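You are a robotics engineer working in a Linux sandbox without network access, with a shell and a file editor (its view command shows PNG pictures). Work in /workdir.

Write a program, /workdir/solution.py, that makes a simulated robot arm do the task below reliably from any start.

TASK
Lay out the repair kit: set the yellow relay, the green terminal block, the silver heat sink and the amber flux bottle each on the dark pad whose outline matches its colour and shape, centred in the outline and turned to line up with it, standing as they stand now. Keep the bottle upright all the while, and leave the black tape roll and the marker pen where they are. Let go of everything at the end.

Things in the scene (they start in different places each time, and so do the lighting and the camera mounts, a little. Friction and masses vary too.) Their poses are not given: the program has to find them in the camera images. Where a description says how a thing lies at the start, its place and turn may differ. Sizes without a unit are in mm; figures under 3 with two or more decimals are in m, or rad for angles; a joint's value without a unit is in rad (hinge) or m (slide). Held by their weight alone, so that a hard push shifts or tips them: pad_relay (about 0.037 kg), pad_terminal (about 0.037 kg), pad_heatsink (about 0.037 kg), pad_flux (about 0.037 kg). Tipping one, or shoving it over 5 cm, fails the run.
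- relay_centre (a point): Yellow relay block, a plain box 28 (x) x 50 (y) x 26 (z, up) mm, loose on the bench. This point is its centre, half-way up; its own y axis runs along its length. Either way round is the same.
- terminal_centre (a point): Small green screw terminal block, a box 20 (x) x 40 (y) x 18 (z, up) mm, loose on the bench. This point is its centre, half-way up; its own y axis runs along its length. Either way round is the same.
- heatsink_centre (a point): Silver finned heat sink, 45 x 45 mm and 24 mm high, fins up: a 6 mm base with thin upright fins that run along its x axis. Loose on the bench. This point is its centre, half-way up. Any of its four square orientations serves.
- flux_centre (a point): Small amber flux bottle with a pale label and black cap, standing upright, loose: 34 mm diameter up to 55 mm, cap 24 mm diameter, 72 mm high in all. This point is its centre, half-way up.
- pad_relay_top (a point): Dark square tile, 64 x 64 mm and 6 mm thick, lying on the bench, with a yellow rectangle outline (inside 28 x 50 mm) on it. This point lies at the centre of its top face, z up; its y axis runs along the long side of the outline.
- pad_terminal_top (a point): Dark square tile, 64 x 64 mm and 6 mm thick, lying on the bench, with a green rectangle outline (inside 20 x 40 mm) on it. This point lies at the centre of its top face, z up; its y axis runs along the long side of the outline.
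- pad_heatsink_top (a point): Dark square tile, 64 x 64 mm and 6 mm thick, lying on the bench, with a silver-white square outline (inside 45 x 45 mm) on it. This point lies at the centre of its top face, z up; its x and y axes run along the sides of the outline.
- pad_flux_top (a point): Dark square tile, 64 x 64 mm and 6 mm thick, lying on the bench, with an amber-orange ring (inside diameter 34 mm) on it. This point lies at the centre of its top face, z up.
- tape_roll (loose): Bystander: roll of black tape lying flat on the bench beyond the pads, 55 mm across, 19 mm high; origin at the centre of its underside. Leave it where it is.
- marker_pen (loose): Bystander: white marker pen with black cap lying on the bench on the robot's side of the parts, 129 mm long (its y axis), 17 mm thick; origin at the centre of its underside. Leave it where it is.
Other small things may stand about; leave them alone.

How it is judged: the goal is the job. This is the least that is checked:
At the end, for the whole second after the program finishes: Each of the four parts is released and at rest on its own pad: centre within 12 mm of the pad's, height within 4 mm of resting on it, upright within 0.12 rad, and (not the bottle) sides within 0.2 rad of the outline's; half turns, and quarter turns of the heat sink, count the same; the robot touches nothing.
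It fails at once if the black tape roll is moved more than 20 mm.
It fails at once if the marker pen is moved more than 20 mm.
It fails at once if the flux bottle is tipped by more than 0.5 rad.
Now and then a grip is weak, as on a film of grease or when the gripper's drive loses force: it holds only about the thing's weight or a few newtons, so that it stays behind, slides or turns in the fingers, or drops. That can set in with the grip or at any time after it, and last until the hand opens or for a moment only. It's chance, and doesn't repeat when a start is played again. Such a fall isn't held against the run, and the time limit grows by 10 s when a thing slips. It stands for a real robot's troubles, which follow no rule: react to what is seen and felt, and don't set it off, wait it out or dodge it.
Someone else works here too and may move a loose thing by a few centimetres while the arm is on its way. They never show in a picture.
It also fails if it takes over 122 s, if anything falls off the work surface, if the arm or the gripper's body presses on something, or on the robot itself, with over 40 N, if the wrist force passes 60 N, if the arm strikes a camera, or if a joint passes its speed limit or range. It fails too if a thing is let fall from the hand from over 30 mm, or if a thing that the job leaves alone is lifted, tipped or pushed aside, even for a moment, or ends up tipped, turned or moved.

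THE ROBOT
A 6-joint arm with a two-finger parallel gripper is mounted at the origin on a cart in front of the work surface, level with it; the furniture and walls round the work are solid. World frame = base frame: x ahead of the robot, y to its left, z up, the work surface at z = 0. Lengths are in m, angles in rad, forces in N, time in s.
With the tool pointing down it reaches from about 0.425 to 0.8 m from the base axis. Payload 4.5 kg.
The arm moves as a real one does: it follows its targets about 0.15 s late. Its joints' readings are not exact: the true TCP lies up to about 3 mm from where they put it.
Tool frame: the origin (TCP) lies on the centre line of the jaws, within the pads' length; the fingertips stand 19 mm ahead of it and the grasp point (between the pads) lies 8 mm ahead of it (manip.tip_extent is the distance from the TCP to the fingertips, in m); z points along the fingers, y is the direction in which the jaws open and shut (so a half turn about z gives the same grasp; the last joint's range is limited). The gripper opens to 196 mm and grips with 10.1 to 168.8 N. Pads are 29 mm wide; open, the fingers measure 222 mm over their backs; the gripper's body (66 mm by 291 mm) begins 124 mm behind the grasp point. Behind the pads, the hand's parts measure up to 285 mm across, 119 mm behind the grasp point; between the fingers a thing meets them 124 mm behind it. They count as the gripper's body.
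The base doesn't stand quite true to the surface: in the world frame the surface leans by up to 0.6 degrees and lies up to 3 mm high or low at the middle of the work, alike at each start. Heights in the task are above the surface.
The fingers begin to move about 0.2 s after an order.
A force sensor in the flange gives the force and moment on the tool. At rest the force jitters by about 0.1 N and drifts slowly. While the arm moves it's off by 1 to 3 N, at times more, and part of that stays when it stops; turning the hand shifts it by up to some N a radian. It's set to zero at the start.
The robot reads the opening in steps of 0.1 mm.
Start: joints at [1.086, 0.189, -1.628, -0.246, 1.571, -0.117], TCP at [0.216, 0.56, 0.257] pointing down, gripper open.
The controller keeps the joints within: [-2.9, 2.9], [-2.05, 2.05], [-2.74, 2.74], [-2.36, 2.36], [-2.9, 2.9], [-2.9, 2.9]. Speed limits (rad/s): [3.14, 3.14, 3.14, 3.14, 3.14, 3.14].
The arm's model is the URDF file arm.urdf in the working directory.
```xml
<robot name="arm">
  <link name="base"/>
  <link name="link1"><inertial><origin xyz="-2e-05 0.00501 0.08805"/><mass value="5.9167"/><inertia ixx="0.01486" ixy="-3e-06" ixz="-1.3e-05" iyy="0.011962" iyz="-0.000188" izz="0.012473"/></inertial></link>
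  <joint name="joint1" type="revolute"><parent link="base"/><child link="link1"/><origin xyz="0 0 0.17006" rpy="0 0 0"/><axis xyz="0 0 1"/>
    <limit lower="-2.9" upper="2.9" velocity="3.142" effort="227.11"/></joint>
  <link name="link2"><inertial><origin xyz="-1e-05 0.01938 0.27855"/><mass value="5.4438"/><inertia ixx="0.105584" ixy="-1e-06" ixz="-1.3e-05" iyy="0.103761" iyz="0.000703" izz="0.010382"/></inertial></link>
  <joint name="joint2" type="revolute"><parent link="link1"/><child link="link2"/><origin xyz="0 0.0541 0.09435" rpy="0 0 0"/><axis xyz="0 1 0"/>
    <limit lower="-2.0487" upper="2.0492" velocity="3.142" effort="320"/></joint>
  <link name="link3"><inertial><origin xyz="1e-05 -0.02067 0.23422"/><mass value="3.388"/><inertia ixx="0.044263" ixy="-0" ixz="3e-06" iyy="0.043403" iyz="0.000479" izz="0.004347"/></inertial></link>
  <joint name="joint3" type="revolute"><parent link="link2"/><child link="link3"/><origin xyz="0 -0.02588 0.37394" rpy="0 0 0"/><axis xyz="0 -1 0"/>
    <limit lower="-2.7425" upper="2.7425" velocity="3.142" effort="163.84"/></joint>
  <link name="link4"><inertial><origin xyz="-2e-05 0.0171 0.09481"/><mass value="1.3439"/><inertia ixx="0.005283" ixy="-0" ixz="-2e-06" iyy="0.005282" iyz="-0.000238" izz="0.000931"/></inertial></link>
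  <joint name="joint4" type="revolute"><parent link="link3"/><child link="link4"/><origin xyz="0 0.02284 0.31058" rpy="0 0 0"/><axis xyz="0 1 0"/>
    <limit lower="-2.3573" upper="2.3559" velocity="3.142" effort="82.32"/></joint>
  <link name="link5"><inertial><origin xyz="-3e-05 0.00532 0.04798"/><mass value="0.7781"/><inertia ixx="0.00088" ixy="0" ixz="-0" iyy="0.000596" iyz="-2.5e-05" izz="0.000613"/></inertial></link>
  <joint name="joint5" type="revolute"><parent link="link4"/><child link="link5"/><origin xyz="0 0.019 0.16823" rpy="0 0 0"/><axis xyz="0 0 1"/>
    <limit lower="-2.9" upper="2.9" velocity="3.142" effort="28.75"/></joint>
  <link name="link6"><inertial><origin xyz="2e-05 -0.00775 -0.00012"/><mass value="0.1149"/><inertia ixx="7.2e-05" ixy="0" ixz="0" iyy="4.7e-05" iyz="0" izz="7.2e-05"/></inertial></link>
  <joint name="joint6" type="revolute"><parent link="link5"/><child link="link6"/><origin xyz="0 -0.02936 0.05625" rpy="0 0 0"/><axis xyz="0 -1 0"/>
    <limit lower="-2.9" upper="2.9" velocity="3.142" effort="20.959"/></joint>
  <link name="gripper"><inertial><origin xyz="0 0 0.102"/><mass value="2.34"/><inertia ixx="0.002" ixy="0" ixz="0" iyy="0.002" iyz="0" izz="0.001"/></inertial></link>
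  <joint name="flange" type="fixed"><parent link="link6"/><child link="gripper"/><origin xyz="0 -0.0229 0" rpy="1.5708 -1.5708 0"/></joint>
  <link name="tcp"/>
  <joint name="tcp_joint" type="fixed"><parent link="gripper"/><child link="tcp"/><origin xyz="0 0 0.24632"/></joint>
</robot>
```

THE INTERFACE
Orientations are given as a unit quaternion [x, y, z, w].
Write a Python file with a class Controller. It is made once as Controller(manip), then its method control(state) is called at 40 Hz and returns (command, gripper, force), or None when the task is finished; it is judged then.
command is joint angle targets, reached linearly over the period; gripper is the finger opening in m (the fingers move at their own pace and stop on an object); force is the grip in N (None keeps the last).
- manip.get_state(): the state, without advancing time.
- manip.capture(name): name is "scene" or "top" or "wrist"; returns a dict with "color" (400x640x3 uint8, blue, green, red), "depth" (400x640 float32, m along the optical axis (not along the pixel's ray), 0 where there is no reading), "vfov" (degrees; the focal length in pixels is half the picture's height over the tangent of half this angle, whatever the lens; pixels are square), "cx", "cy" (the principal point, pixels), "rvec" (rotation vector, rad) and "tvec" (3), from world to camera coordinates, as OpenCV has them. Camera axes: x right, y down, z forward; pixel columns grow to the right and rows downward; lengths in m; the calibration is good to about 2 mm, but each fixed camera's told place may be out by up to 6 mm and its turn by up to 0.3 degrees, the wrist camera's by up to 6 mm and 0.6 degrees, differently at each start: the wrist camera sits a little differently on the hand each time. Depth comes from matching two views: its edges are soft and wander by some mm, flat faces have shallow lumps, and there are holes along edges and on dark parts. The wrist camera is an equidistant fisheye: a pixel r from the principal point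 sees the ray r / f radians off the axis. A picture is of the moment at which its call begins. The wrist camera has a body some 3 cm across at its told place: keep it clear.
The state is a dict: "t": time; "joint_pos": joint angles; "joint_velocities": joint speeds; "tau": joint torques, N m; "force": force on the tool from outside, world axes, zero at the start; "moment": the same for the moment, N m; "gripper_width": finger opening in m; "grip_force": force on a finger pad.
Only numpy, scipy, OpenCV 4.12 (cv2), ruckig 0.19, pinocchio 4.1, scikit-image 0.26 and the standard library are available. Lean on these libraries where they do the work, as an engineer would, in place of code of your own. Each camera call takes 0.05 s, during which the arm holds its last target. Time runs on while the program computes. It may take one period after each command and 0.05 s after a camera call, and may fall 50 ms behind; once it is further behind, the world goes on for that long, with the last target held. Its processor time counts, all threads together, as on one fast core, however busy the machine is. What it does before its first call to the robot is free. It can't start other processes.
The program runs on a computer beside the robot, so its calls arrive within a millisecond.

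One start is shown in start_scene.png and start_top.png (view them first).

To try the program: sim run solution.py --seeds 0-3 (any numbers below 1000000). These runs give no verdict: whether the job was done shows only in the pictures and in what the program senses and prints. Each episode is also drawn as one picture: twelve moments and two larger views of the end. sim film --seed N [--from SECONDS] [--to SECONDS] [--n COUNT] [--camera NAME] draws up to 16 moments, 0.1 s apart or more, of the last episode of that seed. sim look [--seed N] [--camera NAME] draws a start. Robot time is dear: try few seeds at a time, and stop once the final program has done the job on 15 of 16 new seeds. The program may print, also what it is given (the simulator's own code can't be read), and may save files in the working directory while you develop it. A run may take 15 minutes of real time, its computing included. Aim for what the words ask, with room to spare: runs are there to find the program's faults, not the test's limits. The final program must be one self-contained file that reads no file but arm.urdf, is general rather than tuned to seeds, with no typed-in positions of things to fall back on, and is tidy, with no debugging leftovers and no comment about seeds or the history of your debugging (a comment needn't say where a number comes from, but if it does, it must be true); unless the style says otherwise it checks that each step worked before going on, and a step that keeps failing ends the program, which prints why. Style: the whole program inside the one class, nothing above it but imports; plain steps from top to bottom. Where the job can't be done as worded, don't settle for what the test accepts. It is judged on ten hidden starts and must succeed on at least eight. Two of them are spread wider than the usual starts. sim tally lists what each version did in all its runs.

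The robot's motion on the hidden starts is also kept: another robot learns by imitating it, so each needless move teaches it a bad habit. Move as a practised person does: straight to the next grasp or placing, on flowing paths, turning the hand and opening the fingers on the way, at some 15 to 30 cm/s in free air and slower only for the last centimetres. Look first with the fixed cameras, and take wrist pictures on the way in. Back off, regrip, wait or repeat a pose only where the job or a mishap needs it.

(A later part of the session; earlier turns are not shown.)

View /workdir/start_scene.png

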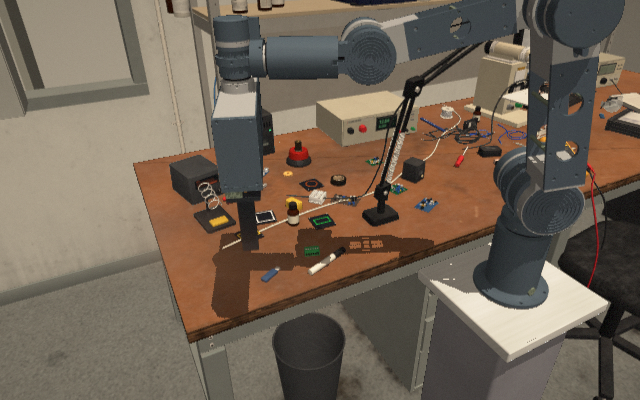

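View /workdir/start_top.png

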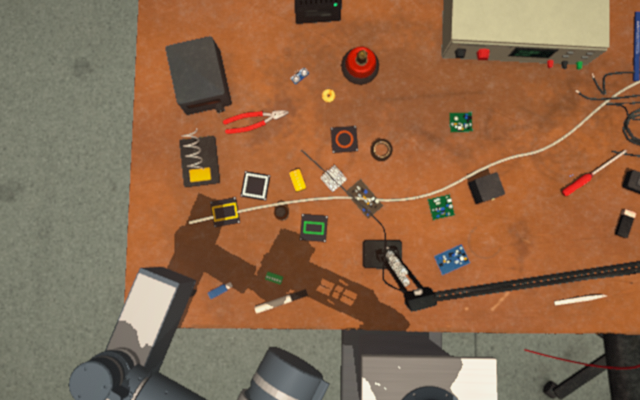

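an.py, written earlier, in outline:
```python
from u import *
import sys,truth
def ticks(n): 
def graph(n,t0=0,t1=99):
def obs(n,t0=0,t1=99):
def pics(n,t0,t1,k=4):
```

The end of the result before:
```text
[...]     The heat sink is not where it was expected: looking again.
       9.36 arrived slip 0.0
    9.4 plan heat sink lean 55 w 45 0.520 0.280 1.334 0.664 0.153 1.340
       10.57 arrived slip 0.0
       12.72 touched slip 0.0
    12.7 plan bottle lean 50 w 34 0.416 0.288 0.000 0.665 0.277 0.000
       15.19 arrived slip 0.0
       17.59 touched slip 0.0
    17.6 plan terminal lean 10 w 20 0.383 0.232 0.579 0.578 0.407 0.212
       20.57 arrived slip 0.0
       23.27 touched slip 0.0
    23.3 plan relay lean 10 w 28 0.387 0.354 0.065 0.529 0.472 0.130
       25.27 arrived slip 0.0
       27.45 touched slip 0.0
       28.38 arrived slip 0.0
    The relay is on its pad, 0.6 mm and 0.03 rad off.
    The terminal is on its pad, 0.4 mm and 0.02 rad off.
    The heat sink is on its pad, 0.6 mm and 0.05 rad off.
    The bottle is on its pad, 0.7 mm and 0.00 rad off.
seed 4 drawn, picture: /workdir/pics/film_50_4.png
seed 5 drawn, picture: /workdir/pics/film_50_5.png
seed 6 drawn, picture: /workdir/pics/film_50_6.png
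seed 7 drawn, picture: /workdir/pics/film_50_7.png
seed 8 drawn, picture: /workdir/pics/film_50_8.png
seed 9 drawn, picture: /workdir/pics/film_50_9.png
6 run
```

```bash
cd /workdir; export OMP_NUM_THREADS=1 OPENBLAS_NUM_THREADS=1; python3 -c "
from an import *
obs(58148,4,28);a=replay(58148,'heat sink',6,13);print();b=replay(58148,'heat sink',13,27);print();obs(4285,5,14);c=replay(4285,'bottle',5,9.5);d=replay(4285,'bottle',9.5,14)
cv2.imwrite('m2.png',np.vstack([a,b,c,d]));graph(58148,7,21)"
```

View /workdir/m2.png

View /workdir/m.png

```text
4.34 rela(2.8 0.6 0.7 -5) bott(0.6 0.5 0.3 0)
4.69 heatP(1.5 1.7 0.8 -0) rela(0.7 1.1 0.3 3)
5.04 heatP(1.5 -0.6 -0.1 -0) rela(-0.4 -0.9 -0.2 1)
5.39 rela(0.5 -0.2 -0.1 -2)
6.76 rela(0.1 0.0 -0.1 -1) heat(1.3 1.0 -0.3 3)
7.11 rela(-0.2 -0.3 0.2 0) term(4.0 1.1 1.2 -0) heat(-0.7 -0.6 0.2 1) bott(0.0 0.2 -0.0 0)
7.46 rela(0.0 0.4 0.1 1) term(0.0 -0.3 0.2 0) bott(0.2 -0.1 0.0 0)
9.36 term(-0.0 0.1 0.0 -0) bott(-0.1 0.1 0.0 0)
10.57 rela(0.1 1.0 0.1 1) term(-0.1 -0.0 0.0 0) bott(-0.1 0.0 0.0 0)
11.22 termP(4.3 0.2 1.4 0) bottP(3.4 -1.0 0.9 0) rela(-0.0 -0.6 0.0 1) term(0.1 -0.1 0.0 -1) bott(-0.1 -0.1 0.1 0)
11.84 rela(-0.1 -0.5 0.0 -1) term(-0.1 0.0 0.0 1) bott(0.3 -0.2 0.0 0)
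12.19 heat(0.1 0.3 0.1 0) rela(0.3 -0.3 -0.0 -1) bott(0.3 0.6 -0.1 0)
12.54 heat(0.0 0.2 -0.1 0) rela(0.4 0.0 -0.2 -2)
14.56 rela(0.1 0.0 -0.1 -1) heat(0.4 -7.0 -0.0 -3)
14.91 rela(0.0 0.2 0.2 1) term(-0.0 0.2 0.0 -0) bott(-0.1 0.4 0.0 0)
15.26 rela(-0.3 -0.2 0.1 1) term(0.0 -0.0 0.0 0) bott(0.0 -0.6 0.1 0)
16.58 relaP(4.1 1.6 1.5 -1) term(-0.1 -0.3 -0.0 -1) bott(-0.7 -0.6 -0.1 0)
16.93 relaP(-0.6 -0.3 -0.3 -0)
17.28 
18.68 rela(0.7 0.6 -0.3 1)
19.02 term(-0.4 0.1 -0.2 0) termP(-0.7 -0.3 -0.4 0) rela(0.6 -0.9 0.2 -2)
21.20 termP(-0.2 0.0 -0.1 -0) bottP(-0.5 -0.1 -0.2 0) rela(-0.0 0.1 0.1 0) term(-1.4 -2.0 -0.3 -3)
21.94 term(-0.1 -0.1 0.1 1) termP(-0.1 -0.1 -0.1 -0) rela(-0.0 -0.4 -0.0 -0)
23.19 termP(-0.0 0.0 -0.0 0) rela(-0.1 0.1 -0.0 -1)
23.54 rela(0.1 0.1 -0.1 0)
24.81 rela(0.1 0.2 0.0 0) term(0.1 0.4 -0.0 2)
25.16 rela(0.3 0.2 0.0 0) term(1.4 0.5 0.2 -2) bott(-0.1 0.4 -0.1 0)
25.51 heat(-0.1 0.1 -0.1 -1) bott(0.4 0.3 -0.1 0)
25.86 heat(0.3 0.1 -0.1 -0)
27.96 bottP(1.0 0.8 0.2 0) heat(0.4 -7.9 -0.2 -3)
6.76 True 0 [ 0.6402  0.2033  0.0064 -0.0364] d 0.29 el 0.49 [0.5 8.5 0.07 sc 0.70 sh 1.00] [0.3 7.3 0.05 sc 0.71 sh 1.00]
7.11 True 0 [0.6416 0.2043 0.0062 0.0146] d 0.36 el 0.64 [-1.5 2.6 0.03 sc 0.81 sh 0.76] [-1.5 2.8 0.05 sc 0.83 sh 0.75]
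7.46 False 0 [0.6409 0.2036 0.0064 0.0388] d 0.37 el 0.65 [8.5 8.5 0.18 sc 0.98 sh 0.01] [11.2 24.1 1.32 sc 0.81 sh 0.17]
9.36 False 0 [0.6409 0.2036 0.0064 0.0388] d 0.37 el 0.63 [8.0 -5.0 0.18 sc 0.00 sh 0.00] [-6.6 40.9 1.31 sc 0.90 sh 0.16]
10.57 False 0 [0.6409 0.2036 0.0064 0.0388] d 0.37 el 0.62 [-8.0 -8.0 -0.18 sc 0.00 sh 0.00] [-9.7 46.7 1.28 sc 0.85 sh 0.16]
11.22 False 0 [0.6409 0.2036 0.0064 0.0388] d 0.40 el 0.69 [8.5 8.5 -0.18 sc 0.80 sh 0.15] [21.7 5.4 1.34 sc 0.81 sh 0.17]
11.84 False 0 [0.6409 0.2036 0.0064 0.0388] d 0.39 el 0.69 [-0.8 2.5 -0.07 sc 0.86 sh 0.26] [-1.5 2.6 -0.09 sc 0.82 sh 0.28]
12.19 True 0 [0.6409 0.2036 0.0064 0.0388] d 0.34 el 0.63 [0.1 4.0 0.01 sc 0.84 sh 0.83] [0.1 4.2 0.00 sc 0.84 sh 0.83]
12.54 True 0 [0.641  0.2039 0.0065 0.0432] d 0.27 el 0.49 [-0.2 5.1 0.01 sc 0.76 sh 1.00] [-0.2 5.0 0.01 sc 0.77 sh 1.00]

14.56 True 0 [ 0.6402  0.2033  0.0064 -0.0363] d 0.29 el 0.55 [0.8 -2.2 -0.05 sc 0.82 sh 1.00] [0.6 -1.9 -0.05 sc 0.82 sh 1.00]
14.91 False 0 [ 0.6406  0.1963  0.0064 -0.0906] d 0.36 el 0.67 [-1.1 2.2 -0.09 sc 0.89 sh 0.52] [-1.3 2.4 1.47 sc 0.91 sh 0.51]
15.26 False 0 [ 0.6406  0.1963  0.0064 -0.0906] d 0.37 el 0.68 [-7.0 -3.0 -0.18 sc 0.00 sh 0.00] [6.3 37.6 1.40 sc 0.86 sh 0.16]
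16.58 False 0 [ 0.6406  0.1963  0.0064 -0.0906] d 0.41 el 0.64 [-8.0 -8.0 -0.18 sc 0.00 sh 0.00] [56.4 52.4 1.43 sc 0.76 sh 0.17]
16.93 False 0 [ 0.6406  0.1963  0.0064 -0.0906] d 0.48 el 0.56 [-8.0 -8.0 -0.18 sc 0.00 sh 0.00] [-70.0 -70.0 -0.09 sc 0.00 sh 0.00]
17.28 False 0 [ 0.6406  0.1963  0.0064 -0.0906] d 0.53 el 0.47 [-8.0 -8.0 -0.18 sc 0.00 sh 0.00] [55.0 10.0 0.46 sc 0.00 sh 0.00]
18.68 False 0 [ 0.6406  0.1963  0.0064 -0.0906] d 0.53 el 0.52 [-8.0 -8.0 -0.18 sc 0.00 sh 0.00] [-36.2 -71.2 0.28 sc 0.00 sh 0.00]
19.02 False 0 [ 0.6406  0.1963  0.0064 -0.0906] d 0.46 el 0.55 [-8.0 -8.0 -0.18 sc 0.00 sh 0.00] [44.7 61.0 1.36 sc 0.87 sh 0.15]
21.20 False 0 [ 0.6406  0.1963  0.0064 -0.0906] d 0.48 el 0.60 [-8.0 -8.0 -0.18 sc 0.00 sh 0.00] [-1.5 66.6 1.27 sc 0.82 sh 0.16]
21.94 False 0 [ 0.6406  0.1963  0.0064 -0.0906] d 0.46 el 0.55 [-8.0 -8.0 -0.18 sc 0.00 sh 0.00] [53.5 52.3 1.30 sc 0.83 sh 0.17]
23.19 False 0 [ 0.6406  0.1963  0.0064 -0.0906] d 0.46 el 0.57 [-8.0 -8.0 -0.18 sc 0.00 sh 0.00] [71.7 71.8 -0.09 sc 0.75 sh 0.16]
23.54 False 0 [ 0.6406  0.1963  0.0064 -0.0906] d 0.46 el 0.55 [-8.0 -8.0 -0.18 sc 0.00 sh 0.00] [32.4 -40.1 0.70 sc 0.00 sh 0.00]
24.81 False 0 [ 0.6406  0.1963  0.0064 -0.0906] d 0.46 el 0.57 [-8.0 -8.0 -0.18 sc 0.00 sh 0.00] [-70.1 -71.2 -0.09 sc 0.00 sh 0.00]
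25.16 False 0 [ 0.6406  0.1963  0.0064 -0.0906] d 0.42 el 0.60 [-8.5 8.5 -0.18 sc 0.43 sh 0.00] [3.4 66.2 0.80 sc 0.77 sh 0.28]
25.51 True 0 [ 0.6406  0.1963  0.0064 -0.0906] d 0.35 el 0.58 [0.4 5.6 -0.03 sc 0.82 sh 0.85] [0.5 5.7 1.58 sc 0.83 sh 0.84]
25.86 True 0 [ 0.6405  0.1965  0.0063 -0.1023] d 0.27 el 0.49 [0.8 3.8 -0.00 sc 0.81 sh 1.00] [0.6 4.0 -0.00 sc 0.81 sh 1.00]

6.12 rela(0.1 0.4 -0.1 1) heat(0.4 0.0 -0.2 -1)
6.47 rela(0.2 0.3 0.1 -0) heat(0.2 0.2 0.3 -1)
6.82 term(1.3 2.7 0.3 -2) heat(0.6 -0.2 0.2 -0)
7.17 
8.36 
8.71 bott(0.5 1.9 0.8 0)
9.06 termP(0.9 0.7 0.4 2) bott(0.3 0.3 -0.2 0)
9.41 bott(-0.1 0.0 -0.2 0)
9.76 bott(-51.4 -47.1 -0.3 0)
11.07 bott(11.6 7.7 -0.1 0) term(0.8 -0.5 -0.1 0)
11.92 bott(40.0 39.0 0.3 0) term(0.6 -0.1 0.1 2)
12.87 bott(0.1 -0.2 0.4 0) bottP(3.0 2.0 1.0 0) term(-0.5 -0.2 0.2 -1)
13.22 bott(-0.4 -0.2 0.1 0) bottP(-0.6 -0.7 -0.0 0) rela(0.2 -0.2 0.0 -0)
6.12 False 0 [ 0.4671  0.2456 -0.0003  0.    ] d 0.41 el 0.72 [-8.0 -8.0 0.00 sc 0.00 sh 0.00] [-70.0 -70.0 0.00 sc 0.00 sh 0.00]
6.47 False 0 [ 0.4671  0.2456 -0.0003  0.    ] d 0.39 el 0.70 [8.5 8.5 0.00 sc 0.97 sh 0.00] [-7.4 71.7 0.00 sc 0.70 sh 0.31]
6.82 False 0 [ 0.4671  0.2456 -0.0003  0.    ] d 0.34 el 0.56 [-1.0 5.1 0.00 sc 0.69 sh 0.59] [-1.1 4.8 0.00 sc 0.69 sh 0.59]
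7.17 False 0 [ 0.4671  0.2456 -0.0003  0.    ] d 0.29 el 0.27 [8.5 -8.5 0.00 sc 0.74 sh 0.59] [29.6 -30.3 0.00 sc 0.80 sh 0.57]
8.36 False 0 [ 0.4671  0.2456 -0.0003  0.    ] d 0.28 el 0.24 [4.3 8.5 0.00 sc 0.33 sh 0.91] [-10.5 22.5 0.00 sc 0.35 sh 0.87]
8.71 True 0 [ 0.4671  0.2456 -0.0003  0.    ] d 0.25 el 0.52 [2.9 -0.9 0.00 sc 0.72 sh 1.00] [1.7 0.0 0.00 sc 0.73 sh 1.00]
9.06 True 0 [0.4676 0.2474 0.0005 0.    ] d 0.22 el 0.72 [0.1 3.6 0.00 sc 0.77 sh 1.00] [0.1 3.3 0.00 sc 0.77 sh 1.00]
9.41 True 0 [0.4679 0.2478 0.0004 0.    ] d 0.22 el 0.60 [2.2 2.6 0.00 sc 0.76 sh 1.00] [1.6 2.2 0.00 sc 0.75 sh 1.00]
9.76 True 0 [0.4678 0.2478 0.0002 0.    ] d 0.21 el 0.34 [-8.5 -3.9 0.00 sc 0.27 sh 0.89] [-71.7 -58.8 0.00 sc 0.48 sh 1.00]
11.07 True 0 [ 0.4164  0.2007 -0.0001  0.    ] d 0.28 el 0.34 [8.5 6.2 0.00 sc 0.76 sh 1.00] [8.0 6.6 0.00 sc 0.76 sh 1.00]
11.92 True 0 [ 0.428   0.2084 -0.0003  0.    ] d 0.28 el 0.57 [8.5 -2.7 0.00 sc 0.13 sh 1.00] [41.2 41.0 0.00 sc 0.78 sh 1.00]
12.87 True 0 [0.4679 0.2474 0.     0.    ] d 0.30 el 0.77 [0.7 1.8 0.00 sc 0.80 sh 1.00] [0.7 1.6 0.00 sc 0.80 sh 1.00]
13.22 True 0 [0.4681 0.2472 0.0004 0.    ] d 0.29 el 0.69 [0.7 2.4 0.00 sc 0.78 sh 1.00] [0.8 2.2 0.00 sc 0.78 sh 1.00]
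```

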